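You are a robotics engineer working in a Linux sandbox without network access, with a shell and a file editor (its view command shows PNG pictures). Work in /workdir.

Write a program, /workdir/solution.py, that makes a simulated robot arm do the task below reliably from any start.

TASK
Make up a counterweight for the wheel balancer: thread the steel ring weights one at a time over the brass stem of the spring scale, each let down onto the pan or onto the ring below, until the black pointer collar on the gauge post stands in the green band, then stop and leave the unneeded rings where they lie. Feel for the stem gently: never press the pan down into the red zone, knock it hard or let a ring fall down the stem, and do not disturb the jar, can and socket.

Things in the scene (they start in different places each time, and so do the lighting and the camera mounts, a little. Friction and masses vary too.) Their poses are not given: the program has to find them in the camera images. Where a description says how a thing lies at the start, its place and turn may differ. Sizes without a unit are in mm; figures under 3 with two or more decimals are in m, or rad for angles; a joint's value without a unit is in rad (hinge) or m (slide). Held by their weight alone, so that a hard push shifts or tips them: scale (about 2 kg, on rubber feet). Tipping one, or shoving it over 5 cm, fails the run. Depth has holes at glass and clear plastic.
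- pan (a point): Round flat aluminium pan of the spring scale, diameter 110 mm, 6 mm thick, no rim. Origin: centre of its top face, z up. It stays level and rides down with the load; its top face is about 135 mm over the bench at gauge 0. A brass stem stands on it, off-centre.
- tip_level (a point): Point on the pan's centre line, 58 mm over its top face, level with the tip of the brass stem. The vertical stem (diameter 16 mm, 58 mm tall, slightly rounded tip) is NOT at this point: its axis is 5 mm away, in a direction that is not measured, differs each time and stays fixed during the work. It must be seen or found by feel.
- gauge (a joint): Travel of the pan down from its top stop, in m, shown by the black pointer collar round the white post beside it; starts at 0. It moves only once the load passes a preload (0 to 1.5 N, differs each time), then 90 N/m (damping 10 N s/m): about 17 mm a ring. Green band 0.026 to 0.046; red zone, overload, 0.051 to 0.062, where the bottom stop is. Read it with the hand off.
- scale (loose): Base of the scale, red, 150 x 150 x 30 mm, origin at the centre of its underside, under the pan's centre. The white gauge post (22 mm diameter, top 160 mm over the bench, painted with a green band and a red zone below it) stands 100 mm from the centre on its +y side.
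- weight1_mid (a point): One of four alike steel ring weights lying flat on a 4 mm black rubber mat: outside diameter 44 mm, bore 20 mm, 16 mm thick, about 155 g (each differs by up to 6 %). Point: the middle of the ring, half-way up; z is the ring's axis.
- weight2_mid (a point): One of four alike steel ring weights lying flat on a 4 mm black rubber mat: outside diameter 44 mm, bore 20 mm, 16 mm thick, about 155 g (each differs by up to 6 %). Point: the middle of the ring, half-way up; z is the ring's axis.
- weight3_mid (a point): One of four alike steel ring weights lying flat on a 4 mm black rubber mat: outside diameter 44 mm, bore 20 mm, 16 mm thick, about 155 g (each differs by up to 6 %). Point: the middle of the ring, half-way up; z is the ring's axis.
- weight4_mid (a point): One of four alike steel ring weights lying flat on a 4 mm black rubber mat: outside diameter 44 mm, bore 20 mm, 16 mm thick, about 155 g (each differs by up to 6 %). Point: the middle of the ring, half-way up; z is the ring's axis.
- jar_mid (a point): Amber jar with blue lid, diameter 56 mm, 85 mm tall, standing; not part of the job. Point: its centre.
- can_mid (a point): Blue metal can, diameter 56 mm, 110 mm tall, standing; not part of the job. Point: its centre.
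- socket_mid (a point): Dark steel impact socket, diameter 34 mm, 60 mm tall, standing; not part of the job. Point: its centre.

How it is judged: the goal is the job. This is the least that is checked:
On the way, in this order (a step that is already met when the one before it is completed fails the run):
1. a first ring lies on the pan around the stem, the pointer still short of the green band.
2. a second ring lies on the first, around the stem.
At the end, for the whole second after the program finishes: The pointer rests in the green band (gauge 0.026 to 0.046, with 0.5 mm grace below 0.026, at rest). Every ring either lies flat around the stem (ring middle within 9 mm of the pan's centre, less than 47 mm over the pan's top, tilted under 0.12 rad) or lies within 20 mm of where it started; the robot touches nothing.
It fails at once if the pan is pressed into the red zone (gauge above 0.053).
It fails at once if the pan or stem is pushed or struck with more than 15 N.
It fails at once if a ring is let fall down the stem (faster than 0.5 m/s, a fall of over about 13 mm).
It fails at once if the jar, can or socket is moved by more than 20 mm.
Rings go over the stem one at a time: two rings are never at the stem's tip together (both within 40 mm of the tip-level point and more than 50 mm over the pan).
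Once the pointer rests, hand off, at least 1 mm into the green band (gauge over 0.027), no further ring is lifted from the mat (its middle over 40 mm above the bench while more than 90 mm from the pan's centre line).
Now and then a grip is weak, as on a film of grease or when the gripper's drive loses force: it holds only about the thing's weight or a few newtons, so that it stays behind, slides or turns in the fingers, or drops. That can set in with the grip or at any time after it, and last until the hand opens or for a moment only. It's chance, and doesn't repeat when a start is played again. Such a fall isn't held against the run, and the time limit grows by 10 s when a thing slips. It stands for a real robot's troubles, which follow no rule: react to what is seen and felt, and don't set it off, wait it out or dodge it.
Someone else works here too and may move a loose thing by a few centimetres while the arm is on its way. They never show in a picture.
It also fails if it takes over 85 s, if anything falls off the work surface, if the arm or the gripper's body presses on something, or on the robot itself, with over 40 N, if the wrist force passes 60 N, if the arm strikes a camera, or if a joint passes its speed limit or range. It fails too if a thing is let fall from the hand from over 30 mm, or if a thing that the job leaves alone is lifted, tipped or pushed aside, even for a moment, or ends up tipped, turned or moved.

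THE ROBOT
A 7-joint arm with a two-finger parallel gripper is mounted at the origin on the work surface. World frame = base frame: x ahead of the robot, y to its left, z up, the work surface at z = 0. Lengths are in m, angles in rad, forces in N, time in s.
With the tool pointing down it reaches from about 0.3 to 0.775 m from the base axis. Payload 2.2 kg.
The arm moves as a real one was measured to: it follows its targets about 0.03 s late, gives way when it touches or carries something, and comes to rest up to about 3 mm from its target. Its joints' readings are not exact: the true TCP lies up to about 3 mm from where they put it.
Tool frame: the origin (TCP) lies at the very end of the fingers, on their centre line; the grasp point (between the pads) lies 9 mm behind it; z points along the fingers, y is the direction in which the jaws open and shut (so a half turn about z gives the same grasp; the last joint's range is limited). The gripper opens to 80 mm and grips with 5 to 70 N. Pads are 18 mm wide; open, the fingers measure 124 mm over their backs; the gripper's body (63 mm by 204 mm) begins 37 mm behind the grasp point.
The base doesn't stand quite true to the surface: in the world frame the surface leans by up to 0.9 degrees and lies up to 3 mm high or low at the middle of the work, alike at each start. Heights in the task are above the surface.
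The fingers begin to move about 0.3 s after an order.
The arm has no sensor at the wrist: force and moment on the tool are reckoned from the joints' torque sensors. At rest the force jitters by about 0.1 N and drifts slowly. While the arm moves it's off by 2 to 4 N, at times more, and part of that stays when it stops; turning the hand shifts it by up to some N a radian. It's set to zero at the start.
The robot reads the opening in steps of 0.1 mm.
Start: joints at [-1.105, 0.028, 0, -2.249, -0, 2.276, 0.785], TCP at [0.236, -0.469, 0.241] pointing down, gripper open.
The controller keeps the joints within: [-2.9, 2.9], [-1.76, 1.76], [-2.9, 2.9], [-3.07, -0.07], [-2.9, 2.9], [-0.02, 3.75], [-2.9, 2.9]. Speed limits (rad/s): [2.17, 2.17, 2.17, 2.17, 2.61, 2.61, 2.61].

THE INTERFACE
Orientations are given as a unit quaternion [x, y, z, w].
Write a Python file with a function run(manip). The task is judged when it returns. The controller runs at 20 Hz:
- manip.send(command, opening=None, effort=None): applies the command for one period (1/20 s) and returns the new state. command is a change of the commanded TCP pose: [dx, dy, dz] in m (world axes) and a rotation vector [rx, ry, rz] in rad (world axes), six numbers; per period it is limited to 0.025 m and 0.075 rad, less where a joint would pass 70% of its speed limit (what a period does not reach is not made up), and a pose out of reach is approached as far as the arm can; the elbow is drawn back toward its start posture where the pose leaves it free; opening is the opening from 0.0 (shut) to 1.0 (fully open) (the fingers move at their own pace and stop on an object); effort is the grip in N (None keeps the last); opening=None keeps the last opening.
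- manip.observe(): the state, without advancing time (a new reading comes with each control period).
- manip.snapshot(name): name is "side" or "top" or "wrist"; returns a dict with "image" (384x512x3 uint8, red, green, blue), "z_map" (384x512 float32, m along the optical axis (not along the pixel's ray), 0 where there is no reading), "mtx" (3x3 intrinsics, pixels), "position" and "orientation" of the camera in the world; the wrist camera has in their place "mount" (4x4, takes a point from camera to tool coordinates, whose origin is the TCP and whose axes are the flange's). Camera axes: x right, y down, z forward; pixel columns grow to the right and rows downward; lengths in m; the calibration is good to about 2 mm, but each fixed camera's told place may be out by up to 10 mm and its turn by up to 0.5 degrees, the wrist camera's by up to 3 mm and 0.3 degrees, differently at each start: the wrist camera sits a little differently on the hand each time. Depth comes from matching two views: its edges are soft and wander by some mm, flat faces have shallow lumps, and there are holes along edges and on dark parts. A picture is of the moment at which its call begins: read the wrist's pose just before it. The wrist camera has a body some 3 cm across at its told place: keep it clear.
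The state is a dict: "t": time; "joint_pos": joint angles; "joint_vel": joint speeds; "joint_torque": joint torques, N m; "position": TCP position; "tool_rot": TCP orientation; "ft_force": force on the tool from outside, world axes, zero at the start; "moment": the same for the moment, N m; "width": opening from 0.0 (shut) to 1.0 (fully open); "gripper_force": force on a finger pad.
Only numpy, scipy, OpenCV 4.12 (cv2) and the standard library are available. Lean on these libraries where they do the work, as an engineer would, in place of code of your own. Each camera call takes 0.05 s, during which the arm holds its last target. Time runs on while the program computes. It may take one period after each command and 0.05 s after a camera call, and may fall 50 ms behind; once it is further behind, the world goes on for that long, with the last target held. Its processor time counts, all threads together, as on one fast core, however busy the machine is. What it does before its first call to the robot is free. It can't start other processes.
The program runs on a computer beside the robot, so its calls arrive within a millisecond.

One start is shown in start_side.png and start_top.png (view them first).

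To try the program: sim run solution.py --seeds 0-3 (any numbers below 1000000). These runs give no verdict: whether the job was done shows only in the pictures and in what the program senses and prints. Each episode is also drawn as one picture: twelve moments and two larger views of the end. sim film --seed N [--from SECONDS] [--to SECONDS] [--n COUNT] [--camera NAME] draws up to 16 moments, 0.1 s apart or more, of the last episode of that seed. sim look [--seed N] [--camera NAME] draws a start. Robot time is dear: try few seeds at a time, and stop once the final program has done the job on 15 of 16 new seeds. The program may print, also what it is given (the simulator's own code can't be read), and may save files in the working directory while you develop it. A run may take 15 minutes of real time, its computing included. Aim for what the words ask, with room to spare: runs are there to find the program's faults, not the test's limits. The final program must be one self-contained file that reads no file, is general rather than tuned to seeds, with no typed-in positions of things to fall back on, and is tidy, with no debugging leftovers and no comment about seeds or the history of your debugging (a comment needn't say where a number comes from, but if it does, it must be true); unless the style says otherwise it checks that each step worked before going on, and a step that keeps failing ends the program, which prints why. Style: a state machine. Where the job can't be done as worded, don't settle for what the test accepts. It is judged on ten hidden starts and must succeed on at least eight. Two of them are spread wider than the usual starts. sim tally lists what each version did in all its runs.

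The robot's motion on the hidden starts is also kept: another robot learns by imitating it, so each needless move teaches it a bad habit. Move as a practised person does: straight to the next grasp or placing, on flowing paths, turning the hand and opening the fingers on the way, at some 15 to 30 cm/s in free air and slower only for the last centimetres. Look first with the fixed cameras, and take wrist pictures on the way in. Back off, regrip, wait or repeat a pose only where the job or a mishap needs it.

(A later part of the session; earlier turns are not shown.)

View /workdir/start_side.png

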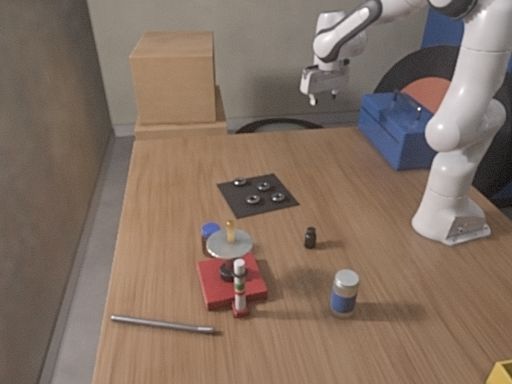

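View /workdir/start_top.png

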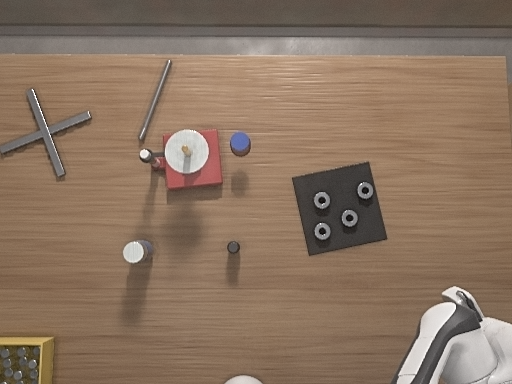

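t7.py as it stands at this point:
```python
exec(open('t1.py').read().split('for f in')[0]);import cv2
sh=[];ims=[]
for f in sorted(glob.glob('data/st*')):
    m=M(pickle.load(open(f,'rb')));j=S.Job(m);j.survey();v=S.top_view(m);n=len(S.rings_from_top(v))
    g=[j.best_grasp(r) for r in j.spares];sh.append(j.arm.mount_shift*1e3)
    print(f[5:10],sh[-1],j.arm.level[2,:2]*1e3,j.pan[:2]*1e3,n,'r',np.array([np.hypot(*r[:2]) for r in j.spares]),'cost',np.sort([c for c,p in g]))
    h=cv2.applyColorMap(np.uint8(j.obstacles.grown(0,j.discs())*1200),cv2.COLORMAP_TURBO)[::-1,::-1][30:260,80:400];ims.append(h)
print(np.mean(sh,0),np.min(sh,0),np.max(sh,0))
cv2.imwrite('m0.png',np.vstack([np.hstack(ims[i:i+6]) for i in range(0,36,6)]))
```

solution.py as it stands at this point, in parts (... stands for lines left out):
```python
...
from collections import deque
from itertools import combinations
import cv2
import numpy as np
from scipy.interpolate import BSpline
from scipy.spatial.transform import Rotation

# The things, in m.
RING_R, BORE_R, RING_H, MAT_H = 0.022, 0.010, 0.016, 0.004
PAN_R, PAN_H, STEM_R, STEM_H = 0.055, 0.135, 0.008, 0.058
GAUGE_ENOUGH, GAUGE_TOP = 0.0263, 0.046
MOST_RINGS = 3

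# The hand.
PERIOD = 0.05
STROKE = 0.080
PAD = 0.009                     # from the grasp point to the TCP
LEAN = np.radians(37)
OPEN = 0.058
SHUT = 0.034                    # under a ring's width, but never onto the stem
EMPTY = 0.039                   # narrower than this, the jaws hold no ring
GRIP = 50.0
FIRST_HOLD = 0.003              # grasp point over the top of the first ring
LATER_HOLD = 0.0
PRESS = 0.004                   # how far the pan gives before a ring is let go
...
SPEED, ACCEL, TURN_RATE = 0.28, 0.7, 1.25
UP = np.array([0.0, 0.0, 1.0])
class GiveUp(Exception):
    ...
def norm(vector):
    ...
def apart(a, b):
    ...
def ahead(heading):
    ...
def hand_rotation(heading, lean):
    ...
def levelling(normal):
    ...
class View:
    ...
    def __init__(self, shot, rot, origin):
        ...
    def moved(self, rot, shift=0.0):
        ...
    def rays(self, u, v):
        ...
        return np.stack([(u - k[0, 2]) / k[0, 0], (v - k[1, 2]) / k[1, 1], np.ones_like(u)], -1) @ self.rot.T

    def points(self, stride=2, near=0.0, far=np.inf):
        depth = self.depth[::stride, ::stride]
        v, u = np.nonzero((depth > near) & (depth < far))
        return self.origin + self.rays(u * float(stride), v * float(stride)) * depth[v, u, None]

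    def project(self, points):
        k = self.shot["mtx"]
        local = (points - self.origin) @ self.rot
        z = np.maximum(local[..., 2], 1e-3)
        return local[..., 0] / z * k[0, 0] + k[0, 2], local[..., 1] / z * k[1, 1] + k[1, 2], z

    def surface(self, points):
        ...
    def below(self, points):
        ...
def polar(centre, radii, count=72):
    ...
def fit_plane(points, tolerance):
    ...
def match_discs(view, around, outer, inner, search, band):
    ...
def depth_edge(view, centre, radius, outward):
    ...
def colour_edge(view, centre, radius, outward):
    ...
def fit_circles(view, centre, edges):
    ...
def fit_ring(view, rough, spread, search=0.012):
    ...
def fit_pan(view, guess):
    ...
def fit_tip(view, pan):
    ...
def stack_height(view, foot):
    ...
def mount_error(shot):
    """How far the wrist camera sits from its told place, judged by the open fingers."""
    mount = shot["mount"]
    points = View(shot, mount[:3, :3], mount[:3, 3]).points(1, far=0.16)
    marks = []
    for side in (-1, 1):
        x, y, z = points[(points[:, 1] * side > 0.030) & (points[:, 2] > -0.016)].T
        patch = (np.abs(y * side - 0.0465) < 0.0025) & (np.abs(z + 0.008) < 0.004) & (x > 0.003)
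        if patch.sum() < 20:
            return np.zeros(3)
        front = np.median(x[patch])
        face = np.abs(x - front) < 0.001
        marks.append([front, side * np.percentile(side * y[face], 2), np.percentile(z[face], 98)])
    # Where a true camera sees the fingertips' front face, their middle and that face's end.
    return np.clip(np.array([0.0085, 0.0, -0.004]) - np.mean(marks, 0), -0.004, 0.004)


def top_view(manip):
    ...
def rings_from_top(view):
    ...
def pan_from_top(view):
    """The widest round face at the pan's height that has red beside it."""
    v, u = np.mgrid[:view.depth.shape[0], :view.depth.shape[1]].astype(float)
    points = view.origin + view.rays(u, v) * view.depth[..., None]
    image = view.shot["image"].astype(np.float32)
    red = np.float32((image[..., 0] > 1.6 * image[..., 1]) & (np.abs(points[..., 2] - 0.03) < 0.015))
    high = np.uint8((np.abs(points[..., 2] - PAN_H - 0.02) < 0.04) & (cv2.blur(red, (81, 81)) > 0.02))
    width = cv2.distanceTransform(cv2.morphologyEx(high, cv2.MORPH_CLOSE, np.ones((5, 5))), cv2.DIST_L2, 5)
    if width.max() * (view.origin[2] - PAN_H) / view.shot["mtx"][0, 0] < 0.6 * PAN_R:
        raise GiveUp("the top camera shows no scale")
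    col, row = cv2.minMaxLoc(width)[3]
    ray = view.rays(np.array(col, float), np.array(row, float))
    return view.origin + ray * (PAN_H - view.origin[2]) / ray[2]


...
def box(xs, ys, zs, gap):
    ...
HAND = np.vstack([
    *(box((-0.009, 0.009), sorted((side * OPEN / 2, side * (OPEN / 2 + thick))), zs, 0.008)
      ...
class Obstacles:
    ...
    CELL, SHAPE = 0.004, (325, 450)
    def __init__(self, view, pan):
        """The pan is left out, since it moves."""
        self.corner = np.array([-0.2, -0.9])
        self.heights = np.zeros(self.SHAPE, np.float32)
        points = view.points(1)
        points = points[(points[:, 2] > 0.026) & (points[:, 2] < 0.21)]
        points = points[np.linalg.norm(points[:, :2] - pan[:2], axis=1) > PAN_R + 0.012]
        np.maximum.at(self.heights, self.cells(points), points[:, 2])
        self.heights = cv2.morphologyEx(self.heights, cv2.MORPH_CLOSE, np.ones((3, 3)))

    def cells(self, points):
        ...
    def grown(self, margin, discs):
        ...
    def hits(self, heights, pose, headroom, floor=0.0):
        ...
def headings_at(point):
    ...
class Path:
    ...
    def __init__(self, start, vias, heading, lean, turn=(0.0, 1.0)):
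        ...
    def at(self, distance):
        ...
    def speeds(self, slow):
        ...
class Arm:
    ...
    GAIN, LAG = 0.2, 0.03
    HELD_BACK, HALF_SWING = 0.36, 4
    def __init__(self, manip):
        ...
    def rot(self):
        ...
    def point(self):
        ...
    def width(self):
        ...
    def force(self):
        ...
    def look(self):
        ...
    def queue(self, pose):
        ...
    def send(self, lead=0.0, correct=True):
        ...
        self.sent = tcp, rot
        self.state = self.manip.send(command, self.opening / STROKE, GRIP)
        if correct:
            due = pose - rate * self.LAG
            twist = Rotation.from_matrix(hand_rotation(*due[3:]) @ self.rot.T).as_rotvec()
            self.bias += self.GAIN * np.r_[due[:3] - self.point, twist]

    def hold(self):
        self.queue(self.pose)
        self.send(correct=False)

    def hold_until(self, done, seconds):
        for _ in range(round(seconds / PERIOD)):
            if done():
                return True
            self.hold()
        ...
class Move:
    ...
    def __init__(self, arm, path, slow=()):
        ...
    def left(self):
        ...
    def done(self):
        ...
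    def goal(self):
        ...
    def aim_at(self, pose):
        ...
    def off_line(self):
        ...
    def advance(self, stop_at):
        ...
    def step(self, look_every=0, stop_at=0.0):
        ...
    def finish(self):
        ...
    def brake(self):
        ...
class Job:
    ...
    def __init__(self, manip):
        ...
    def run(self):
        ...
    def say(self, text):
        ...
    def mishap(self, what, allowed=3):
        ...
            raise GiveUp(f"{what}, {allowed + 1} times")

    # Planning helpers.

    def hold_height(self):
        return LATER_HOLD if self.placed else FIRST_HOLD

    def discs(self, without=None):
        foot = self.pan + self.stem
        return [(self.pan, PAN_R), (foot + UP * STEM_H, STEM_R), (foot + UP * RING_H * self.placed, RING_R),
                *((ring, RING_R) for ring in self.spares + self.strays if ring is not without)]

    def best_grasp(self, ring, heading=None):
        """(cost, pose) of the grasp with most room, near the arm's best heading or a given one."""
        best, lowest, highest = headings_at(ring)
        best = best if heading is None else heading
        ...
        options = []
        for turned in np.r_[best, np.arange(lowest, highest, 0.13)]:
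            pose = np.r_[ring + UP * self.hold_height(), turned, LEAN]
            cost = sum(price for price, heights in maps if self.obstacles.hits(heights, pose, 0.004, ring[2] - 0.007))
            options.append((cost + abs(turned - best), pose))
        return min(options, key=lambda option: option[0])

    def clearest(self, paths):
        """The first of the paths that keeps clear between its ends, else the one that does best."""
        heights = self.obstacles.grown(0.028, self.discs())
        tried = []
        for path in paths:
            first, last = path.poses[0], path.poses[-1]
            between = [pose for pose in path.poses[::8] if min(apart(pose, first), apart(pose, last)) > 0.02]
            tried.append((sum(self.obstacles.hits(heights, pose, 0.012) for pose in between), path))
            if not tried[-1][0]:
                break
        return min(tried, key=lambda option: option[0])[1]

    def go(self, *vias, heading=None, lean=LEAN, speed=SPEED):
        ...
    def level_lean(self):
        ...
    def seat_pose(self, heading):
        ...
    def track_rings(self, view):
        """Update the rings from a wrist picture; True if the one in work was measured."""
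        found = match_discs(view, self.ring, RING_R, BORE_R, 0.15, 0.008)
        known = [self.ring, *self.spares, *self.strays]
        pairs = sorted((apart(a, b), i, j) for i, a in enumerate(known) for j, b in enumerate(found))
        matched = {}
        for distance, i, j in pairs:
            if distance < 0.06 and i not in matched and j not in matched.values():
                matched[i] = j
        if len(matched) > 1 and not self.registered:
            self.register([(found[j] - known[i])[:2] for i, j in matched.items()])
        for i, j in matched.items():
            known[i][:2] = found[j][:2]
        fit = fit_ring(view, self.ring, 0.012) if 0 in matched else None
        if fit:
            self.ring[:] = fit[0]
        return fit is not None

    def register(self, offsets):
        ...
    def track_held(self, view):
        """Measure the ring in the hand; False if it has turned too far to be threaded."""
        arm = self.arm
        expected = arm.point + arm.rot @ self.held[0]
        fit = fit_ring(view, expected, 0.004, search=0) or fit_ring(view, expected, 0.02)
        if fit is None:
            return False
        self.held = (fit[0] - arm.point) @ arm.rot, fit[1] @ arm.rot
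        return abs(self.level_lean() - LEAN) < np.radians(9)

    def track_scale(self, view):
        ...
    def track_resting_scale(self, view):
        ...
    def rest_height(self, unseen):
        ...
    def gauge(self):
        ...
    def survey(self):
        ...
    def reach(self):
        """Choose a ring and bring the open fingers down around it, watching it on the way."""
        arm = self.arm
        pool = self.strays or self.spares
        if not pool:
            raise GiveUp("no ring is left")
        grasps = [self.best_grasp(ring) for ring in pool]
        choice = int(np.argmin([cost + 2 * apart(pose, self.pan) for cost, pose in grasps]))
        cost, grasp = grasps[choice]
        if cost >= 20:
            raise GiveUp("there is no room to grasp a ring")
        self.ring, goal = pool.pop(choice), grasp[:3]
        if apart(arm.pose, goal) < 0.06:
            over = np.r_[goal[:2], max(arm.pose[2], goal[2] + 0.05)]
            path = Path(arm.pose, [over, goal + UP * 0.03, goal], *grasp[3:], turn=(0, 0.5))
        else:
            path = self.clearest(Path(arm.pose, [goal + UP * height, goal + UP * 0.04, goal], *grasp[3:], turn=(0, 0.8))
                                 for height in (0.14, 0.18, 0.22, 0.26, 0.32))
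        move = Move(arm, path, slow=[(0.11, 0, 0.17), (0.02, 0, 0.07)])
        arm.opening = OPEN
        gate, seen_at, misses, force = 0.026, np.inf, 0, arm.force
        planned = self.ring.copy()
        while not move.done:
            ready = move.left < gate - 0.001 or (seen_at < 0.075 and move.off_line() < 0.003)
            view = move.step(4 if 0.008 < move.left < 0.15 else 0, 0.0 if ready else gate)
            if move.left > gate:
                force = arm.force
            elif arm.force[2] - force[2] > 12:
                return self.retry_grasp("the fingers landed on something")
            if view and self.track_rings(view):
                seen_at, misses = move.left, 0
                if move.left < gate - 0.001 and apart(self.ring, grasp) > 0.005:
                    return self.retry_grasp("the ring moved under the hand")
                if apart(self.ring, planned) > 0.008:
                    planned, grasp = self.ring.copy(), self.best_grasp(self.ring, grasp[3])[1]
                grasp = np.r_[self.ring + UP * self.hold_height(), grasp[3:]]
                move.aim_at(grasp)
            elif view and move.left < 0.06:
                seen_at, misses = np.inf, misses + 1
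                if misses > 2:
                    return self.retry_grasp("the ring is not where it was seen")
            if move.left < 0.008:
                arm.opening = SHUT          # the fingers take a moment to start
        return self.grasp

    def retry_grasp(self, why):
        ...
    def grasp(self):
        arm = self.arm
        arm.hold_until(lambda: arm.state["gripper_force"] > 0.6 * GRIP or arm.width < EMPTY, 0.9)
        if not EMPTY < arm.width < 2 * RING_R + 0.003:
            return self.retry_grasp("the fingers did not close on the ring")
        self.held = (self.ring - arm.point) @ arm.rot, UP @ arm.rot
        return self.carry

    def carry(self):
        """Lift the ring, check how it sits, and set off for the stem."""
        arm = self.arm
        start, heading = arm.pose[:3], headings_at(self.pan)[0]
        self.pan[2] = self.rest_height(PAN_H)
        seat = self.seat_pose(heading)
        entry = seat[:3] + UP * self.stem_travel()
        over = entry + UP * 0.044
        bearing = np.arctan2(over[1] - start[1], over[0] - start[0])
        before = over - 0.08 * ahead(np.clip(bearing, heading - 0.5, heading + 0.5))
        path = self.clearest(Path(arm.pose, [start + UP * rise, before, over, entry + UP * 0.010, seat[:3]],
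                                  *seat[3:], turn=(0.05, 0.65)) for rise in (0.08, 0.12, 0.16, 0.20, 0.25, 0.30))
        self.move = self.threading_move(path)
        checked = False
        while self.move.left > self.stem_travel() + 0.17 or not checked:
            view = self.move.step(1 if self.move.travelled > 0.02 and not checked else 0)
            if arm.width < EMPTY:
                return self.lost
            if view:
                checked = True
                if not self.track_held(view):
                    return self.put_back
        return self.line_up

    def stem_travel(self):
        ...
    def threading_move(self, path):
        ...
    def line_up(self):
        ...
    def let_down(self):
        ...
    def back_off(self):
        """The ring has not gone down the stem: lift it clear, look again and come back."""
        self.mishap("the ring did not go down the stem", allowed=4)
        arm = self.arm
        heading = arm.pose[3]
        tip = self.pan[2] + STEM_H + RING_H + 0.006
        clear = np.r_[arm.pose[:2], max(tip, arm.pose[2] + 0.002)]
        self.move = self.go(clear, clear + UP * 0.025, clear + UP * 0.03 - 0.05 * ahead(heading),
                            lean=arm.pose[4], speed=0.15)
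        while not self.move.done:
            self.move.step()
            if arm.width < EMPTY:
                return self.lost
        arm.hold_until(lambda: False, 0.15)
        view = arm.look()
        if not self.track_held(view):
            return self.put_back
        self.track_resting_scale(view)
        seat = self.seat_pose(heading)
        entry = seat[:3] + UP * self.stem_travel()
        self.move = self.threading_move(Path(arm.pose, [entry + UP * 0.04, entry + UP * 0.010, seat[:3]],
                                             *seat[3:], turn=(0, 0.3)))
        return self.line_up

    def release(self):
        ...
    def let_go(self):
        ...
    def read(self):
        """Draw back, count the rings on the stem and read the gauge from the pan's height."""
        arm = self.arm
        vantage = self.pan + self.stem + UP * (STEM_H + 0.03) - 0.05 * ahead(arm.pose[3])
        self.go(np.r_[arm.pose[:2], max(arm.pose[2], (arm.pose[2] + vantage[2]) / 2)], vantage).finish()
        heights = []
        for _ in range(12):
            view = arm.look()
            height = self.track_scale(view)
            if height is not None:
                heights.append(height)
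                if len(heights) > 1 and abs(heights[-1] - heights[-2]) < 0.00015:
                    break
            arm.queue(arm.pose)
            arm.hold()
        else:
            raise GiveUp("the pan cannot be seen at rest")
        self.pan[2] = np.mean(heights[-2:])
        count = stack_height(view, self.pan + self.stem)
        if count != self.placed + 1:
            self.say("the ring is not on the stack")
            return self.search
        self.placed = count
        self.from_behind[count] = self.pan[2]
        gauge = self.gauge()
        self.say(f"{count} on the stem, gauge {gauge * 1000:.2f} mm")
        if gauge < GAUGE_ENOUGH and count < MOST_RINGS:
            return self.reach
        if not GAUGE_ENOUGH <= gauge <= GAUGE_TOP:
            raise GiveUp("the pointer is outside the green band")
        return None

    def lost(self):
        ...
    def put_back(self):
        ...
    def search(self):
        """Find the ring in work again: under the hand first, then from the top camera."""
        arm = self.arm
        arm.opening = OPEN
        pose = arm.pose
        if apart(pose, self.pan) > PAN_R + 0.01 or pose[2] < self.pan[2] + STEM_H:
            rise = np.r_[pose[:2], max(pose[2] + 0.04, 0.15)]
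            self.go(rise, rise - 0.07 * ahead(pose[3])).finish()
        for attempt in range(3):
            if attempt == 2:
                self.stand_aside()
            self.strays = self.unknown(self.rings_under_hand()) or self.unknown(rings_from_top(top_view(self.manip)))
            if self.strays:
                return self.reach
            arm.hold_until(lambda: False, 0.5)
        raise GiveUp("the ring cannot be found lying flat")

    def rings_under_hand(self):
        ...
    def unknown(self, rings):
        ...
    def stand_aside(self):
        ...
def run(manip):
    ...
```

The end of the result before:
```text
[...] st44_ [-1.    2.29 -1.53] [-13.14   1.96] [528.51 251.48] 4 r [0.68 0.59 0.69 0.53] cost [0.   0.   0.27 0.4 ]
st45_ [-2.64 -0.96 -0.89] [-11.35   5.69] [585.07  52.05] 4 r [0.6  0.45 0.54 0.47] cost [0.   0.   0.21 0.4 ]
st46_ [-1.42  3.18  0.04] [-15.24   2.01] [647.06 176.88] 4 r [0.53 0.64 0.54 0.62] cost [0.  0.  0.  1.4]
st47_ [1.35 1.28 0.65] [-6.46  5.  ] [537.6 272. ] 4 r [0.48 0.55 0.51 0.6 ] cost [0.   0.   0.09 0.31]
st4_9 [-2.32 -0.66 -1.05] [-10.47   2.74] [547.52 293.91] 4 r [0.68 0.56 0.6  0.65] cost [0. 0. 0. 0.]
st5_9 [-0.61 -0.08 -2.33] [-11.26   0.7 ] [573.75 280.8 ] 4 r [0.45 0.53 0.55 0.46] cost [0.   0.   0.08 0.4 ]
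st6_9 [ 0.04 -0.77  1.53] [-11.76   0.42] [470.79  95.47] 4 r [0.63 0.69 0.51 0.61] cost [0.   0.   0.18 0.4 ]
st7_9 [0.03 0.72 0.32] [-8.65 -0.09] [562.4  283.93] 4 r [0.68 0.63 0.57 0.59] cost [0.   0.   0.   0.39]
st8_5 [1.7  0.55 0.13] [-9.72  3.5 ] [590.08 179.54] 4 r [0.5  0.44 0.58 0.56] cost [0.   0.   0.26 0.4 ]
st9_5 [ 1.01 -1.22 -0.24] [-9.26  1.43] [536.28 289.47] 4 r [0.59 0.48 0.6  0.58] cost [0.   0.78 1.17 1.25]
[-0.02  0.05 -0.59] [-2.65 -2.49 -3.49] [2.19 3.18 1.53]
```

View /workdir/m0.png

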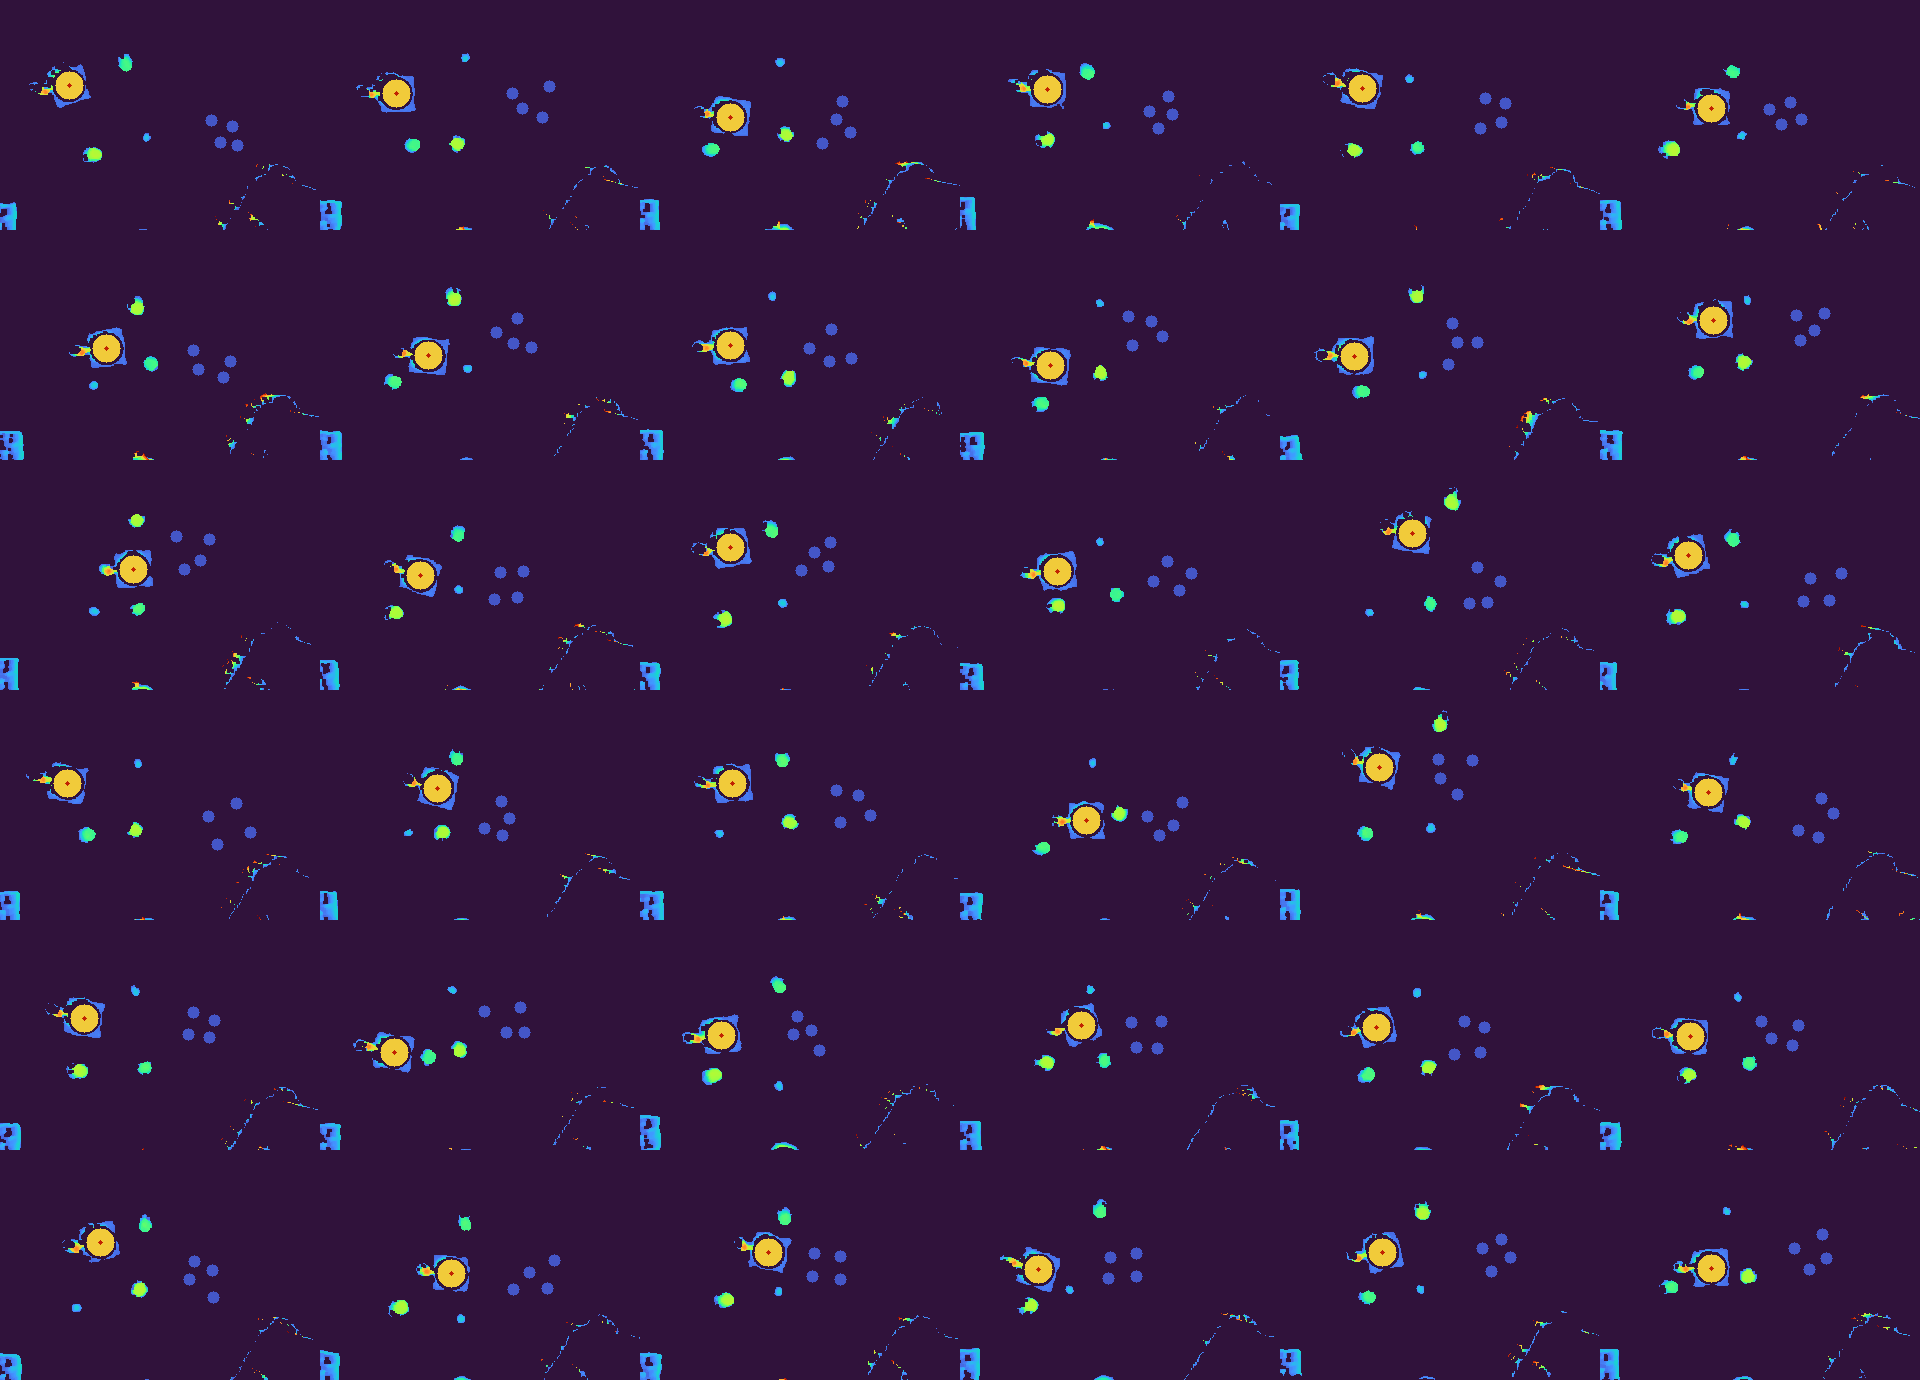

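```bash
cd /workdir; python3 - <<'E'
exec(open('ed.py').read())
rep("np.array([0.0085, 0.0, -0.004])","np.array([0.0085, 0.0, -0.0034])")
rep('''    def project(self, points):''','''    def grid(self):
        """One point for each pixel; those without a reading lie at the camera."""
        v, u = np.indices(self.depth.shape, float)
        return self.origin + self.rays(u, v) * self.depth[..., None]

    def project(self, points):''')
rep("""    v, u = np.mgrid[:view.depth.shape[0], :view.depth.shape[1]].astype(float)
    points = view.origin + view.rays(u, v) * view.depth[..., None]
""","""    points = view.grid()
""")
rep('"""The pan is left out, since it moves."""','"""The arm with its blurred outline and the pan are left out, since they move."""')
rep("""        points = view.points(1)
        points = points[(points[:, 2] > 0.026) & (points[:, 2] < 0.21)]
""","""        points, seen = view.grid(), view.depth > 0
        arm = cv2.dilate(np.uint8(seen & (points[..., 2] > 0.23)), np.ones((19, 19)))
        points = points[seen & (arm == 0) & (points[..., 2] > 0.026)]
""")
rep('''    def discs(self, without=None):
        foot = self.pan + self.stem
        return [(self.pan, PAN_R), (foot + UP * STEM_H, STEM_R), (foot + UP * RING_H * self.placed, RING_R),
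''','''    def discs(self, without=None, play=0.0):
        """The pan, stem, stack and loose rings as obstacles; play allows for the scale being shifted."""
        foot = self.pan + self.stem
        return [(self.pan, PAN_R + play), (foot + UP * STEM_H, STEM_R + play),
                (foot + UP * RING_H * self.placed, RING_R + play),
''')
rep("def clearest(self, paths):","def clearest(self, paths, headroom, play=0.0):")
rep("self.obstacles.grown(0.028, self.discs())","self.obstacles.grown(0.036, self.discs(play=play))")
rep("self.obstacles.hits(heights, pose, 0.012)","self.obstacles.hits(heights, pose, headroom)")
rep("""            path = self.clearest(Path(arm.pose, [goal + UP * height, goal + UP * 0.04, goal], *grasp[3:], turn=(0, 0.8))
                                 for height in (0.14, 0.18, 0.22, 0.26, 0.32))
""","""            paths = (Path(arm.pose, [goal + UP * height, goal + UP * 0.04, goal], *grasp[3:], turn=(0, 0.8))
                     for height in (0.14, 0.18, 0.22, 0.26, 0.32))
            path = self.clearest(paths, headroom=0.012)
""")
rep("""        path = self.clearest(Path(arm.pose, [start + UP * rise, before, over, entry + UP * 0.010, seat[:3]],
                                  *seat[3:], turn=(0.05, 0.65)) for rise in (0.08, 0.12, 0.16, 0.20, 0.25, 0.30))
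        self.move = self.threading_move(path)
""","""        paths = (Path(arm.pose, [start + UP * rise, before, over, entry + UP * 0.010, seat[:3]],
                      *seat[3:], turn=(0.05, 0.65)) for rise in (0.08, 0.12, 0.16, 0.20, 0.25))
        self.move = self.threading_move(self.clearest(paths, headroom=0.022, play=0.025))
""")
rep('''"""Update the rings from a wrist picture; True if the one in work was measured."""''','''"""Update the rings from a wrist picture; returns the normal of the one in work, if it shows."""''')
rep("""        fit = fit_ring(view, self.ring, 0.012) if 0 in matched else None
        if fit:
            self.ring[:] = fit[0]
        return fit is not None
""","""        if self.placed + len(known) < RINGS:        # the arm hid one from the top camera
            self.spares += [ring for ring in found if min(apart(ring, other) for other in known) > 0.04][:1]
        fit = fit_ring(view, self.ring, 0.012) if 0 in matched else None
        if fit is None:
            return None
        self.ring[:] = fit[0]
        return fit[1]
""")
rep("MOST_RINGS = 3","RINGS, MOST_RINGS = 4, 3")
rep("[:4]","[:RINGS]")
rep("""            if view and self.track_rings(view):
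""","""            normal = self.track_rings(view) if view else None
            if normal is not None:
""")
rep("""                grasp = np.r_[self.ring + UP * self.hold_height(), grasp[3:]]
""","""                pitch = np.clip(np.arcsin(normal @ ahead(grasp[3])), -0.1, 0.35)
                lean = LEAN - pitch if abs(pitch) > 0.05 else LEAN
                grasp = np.r_[self.ring + UP * self.hold_height(), grasp[3], lean]
""")
rep("""        self.held = (self.ring - arm.point) @ arm.rot, UP @ arm.rot
""","""        self.held = (self.ring - arm.point) @ arm.rot, UP @ hand_rotation(0.0, LEAN)
""")
rep("return abs(self.level_lean() - LEAN) < np.radians(9)","return abs(self.level_lean() - LEAN) < 0.16 and abs(self.held[1][1]) < 0.1")
rep("""    def hold(self):
        self.queue(self.pose)
        self.send(correct=False)
""","""    def hold(self, seconds=PERIOD):
        for _ in range(round(seconds / PERIOD)):
            self.queue(self.pose)
            self.send(correct=False)
""")
rep("arm.hold_until(lambda: False, 0.15)","arm.hold(0.15)")
rep("arm.hold_until(lambda: False, 0.5)","arm.hold(0.4)")
rep("            arm.queue(arm.pose)\n            arm.hold()","            arm.hold()")
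save()
E
OMP_NUM_THREADS=1 python3 t7.py | awk -F'cost' '{print $2}' | sort | tail -12
cat > inj2.py <<'E'

_aim=Move.aim_at
_st={'job':None,'g':0}
_init=Job.__init__
def _i(self,m): _st['job']=self; _init(self,m)
Job.__init__=_i
_g=Job.grasp
def grasp(self): _st['g']+=1; return _g(self)
Job.grasp=grasp
def _a(self,pose):
    j=_st['job'];pose=pose.copy()
    if _st['g']==0: pose[4]-=.3
    if j.move is self and j.placed==MISS and not j.mishaps.get('the ring did not go down the stem'): pose[0]+=.0039
    _aim(self,pose)
Move.aim_at=_a
E
(cat solution.py; echo "VERB=1;MISS=2"; cat wrap.py inj2.py) > dev2.py; sim run dev2.py --seeds 9 | awk '/s  /{print} !/s  /{ if ($1+0>24 || $1+0==0) print}'
```

```text
 [0. 0. 0. 0.]
 [0. 0. 0. 0.]
 [0. 0. 0. 0.]
 [0. 0. 0. 0.]
 [0. 0. 0. 0.]
 [0. 0. 0. 0.]
 [0. 0. 0. 0.]
 [0. 0. 0. 0.]
 [0. 0. 0. 0.]
 [0. 0. 0. 0.]
 [0.19 0.25 0.4  0.4 ]
 [0.21 0.31 0.78 1.12]
seed 9: ran (34.21 s, 0.16 s of it while the program computed)
  peaks (forces smoothed over 0.04 s; joint_speed as a share of its limit): {'wrist_N': 4.03, 'joint_speed': 0.63}
  printed:
      0.0 s  survey
      0.0 s  reach
      3.6 s  grasp
      3.9 s  carry
      4.2 s  put_back
      4.2 s  the ring turned in the fingers
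      5.5 s  search
      6.7 s  reach
      8.3 s  grasp
      8.6 s  carry
      9.9 s  line_up
     11.2 s  let_down
     12.4 s  the pan gives, -0.0 mm seen under the ring
     12.5 s  release
     12.9 s  read
     13.8 s  1 on the stem, gauge 4.03 mm
     13.8 s  reach
     16.6 s  grasp
     16.9 s  carry
     18.4 s  line_up
     19.7 s  let_down
     20.8 s  the pan gives, 0.2 mm seen under the ring
     20.9 s  release
     21.2 s  read
     22.1 s  2 on the stem, gauge 20.41 mm
     22.1 s  reach
     25.1 s  grasp
     25.4 s  carry
     27.2 s  line_up
       27.30 left 175.1 v 247 pan [504.8 212.3 119.1] h 119.05 stem [-2.4 -5.5] 25 ring-stem [  21.9 -134.4   98.6] held [-0.6 -0.6  0.8] 37.3 F [-4.9 -2.1 -3. ]
       27.50 left 136.9 v 170 pan [504.9 211.6 119.1] h 119.09 stem [-2.4 -5.7] 26 ring-stem [ 15.4 -90.1 109.6] held [-0.6 -0.6  0.9] 36.9 F [-5.8 -1.4 -2.1]
       27.70 left 102.9 v 170 pan [504.7 211.5 119.1] h 119.15 stem [-2.3 -5.4] 27 ring-stem [ 12.6 -55.7 115.4] held [-0.7 -0.5  0.7] 37.1 F [-3.7 -1.9 -2. ]
       27.90 left  72.1 v 125 pan [504.5 211.3 119.2] h 119.19 stem [-2.3 -5.4] 27 ring-stem [  7.3 -22.9 115.9] held [-0.8 -0.5  0.7] 37.1 F [-5.2  0.1 -1.5]
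       28.10 left  55.8 v  75 pan [504.5 211.3 119.2] h 119.37 stem [-2.3 -5.4] 27 ring-stem [  3.4  -3.7 107.1] held [-0.7 -0.5  0.7] 37.1 F [-5.9  0.  -0.6]
       28.30 left  40.8 v  75 pan [504.5 211.3 119.4] h 119.38 stem [-2.3 -5.4] 27 ring-stem [ 4.2 -1.8 91.3] held [-0.7 -0.5  0.8] 37.0 F [-5.9  1.1 -0. ]
     28.4 s  let_down
       28.50 left  29.8 v  40 pan [504.5 211.3 119.4] h 119.41 stem [-2.3 -5.4] 27 ring-stem [ 4.5 -1.2 78.5] held [-0.8 -0.4  0.7] 37.3 F [-4.7  1.2 -1.7]
     28.5 s  back_off
     28.5 s  the ring did not go down the stem
       29.60 left   0.0 v   2 pan [505.  210.4 119.4] h 119.26 stem [-2.3 -5.3] 28 ring-stem [ 22.3 -44.3 108.3] held [-0.6 -0.6  0.8] 37.0 F [-4.9 -1.2 -1. ]
     29.6 s  line_up
       29.70 left 109.0 v  35 pan [505.  210.2 119.3] h 119.27 stem [-2.4 -5. ] 29 ring-stem [ 22.3 -43.7 108.3] held [-0.6 -0.6  0.8] 37.0 F [-5.1 -0.6 -1.8]
       29.90 left  84.7 v 170 pan [504.6 210.9 119.3] h 119.29 stem [-2.4 -4.9] 30 ring-stem [ 18.2 -34.6 109. ] held [-0.7 -0.6  0.8] 37.2 F [-3.8 -3.1 -1.8]
       30.10 left  63.0 v  75 pan [504.6 210.9 119.3] h 119.26 stem [-2.4 -4.9] 30 ring-stem [  5.8 -10.5 108.8] held [-0.7 -0.6  0.8] 36.9 F [-5.1 -0.  -0.3]
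       30.30 left  48.1 v  75 pan [504.6 210.9 119.3] h 119.32 stem [-2.6 -5.3] 31 ring-stem [-0.2 -1.2 99.9] held [-0.8 -0.5  0.7] 37.1 F [-4.6  0.7 -0.3]
       30.50 left  33.9 v  61 pan [504.6 210.9 119.3] h 119.43 stem [-3.3 -5.7] 32 ring-stem [ 0.3 -0.3 84.8] held [-0.6 -0.6  0.9] 37.0 F [-4.3  0.2 -1.5]
     30.6 s  let_down
       30.65 left  27.9 v  40 pan [504.6 210.9 119.4] h 119.46 stem [-3.7 -5.8] 33 ring-stem [ 1.2 -0.6 75. ] held [-0.8 -0.6  0.7] 37.1 F [-5.3  1.5 -0.6]
       30.80 left  21.9 v  40 pan [504.6 210.9 119.4] h 119.43 stem [-3.4 -6. ] 34 ring-stem [ 0.6 -0.1 70.5] held [-0.7 -0.5  0.7] 37.2 F [-3.6  1.  -0.5]
       30.95 left  10.6 v  75 pan [504.6 210.9 119.4] h 119.38 stem [-2.7 -5.9] 35 ring-stem [-0.7  0.1 62.8] held [-0.7 -0.4  0.8] 36.9 F [-4.5  1.5 -0.8]
       31.10 left   4.9 v  35 pan [504.6 210.9 119.4] h 119.53 stem [-2.7 -5.9] 35 ring-stem [-0.6  0.1 52. ] held [-0.8 -0.1  0.7] 37.1 F [-4.4 -0.3 -1.6]
       31.25 left   0.3 v  22 pan [504.6 210.9 119.4] h 118.89 stem [-2.7 -5.9] 35 ring-stem [-0.2  0.2 47.7] held [-0.8  0.   0.6] 37.1 F [-5.6  1.3 -2. ]
       31.40 left   0.0 v   0 pan [504.6 210.9 119.4] h 116.03 stem [-2.7 -5.9] 35 ring-stem [-0.5  0.4 44.8] held [-0.8 -0.   0.7] 37.2 F [-6.8  0.5 -0.9]
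     31.4 s  the pan gives, 0.2 mm seen under the ring
     31.4 s  release
     31.9 s  read
       32.60 left   0.0 v   0 pan [504.8 210.2 119.4] h 101.77 stem [-2.7 -5.9] 35 ring-stem [ 17.9 -43.9  86.1] held [-0.8 -0.   0.7] 37.2 F [-5.6  0.5 -0.5]
       32.70 left   0.0 v   0 pan [504.8 210.2 119.4] h 101.76 stem [-2.7 -5.9] 35 ring-stem [ 18.  -44.   86.1] held [-0.8 -0.   0.7] 37.2 F [-6.5  0.9 -0.3]
     32.7 s  3 on the stem, gauge 37.79 mm
    done: the pointer rests in the green band
    data/r_20737547.pkl
seed 9 drawn, picture: /workdir/pics/film_68_9.png
```

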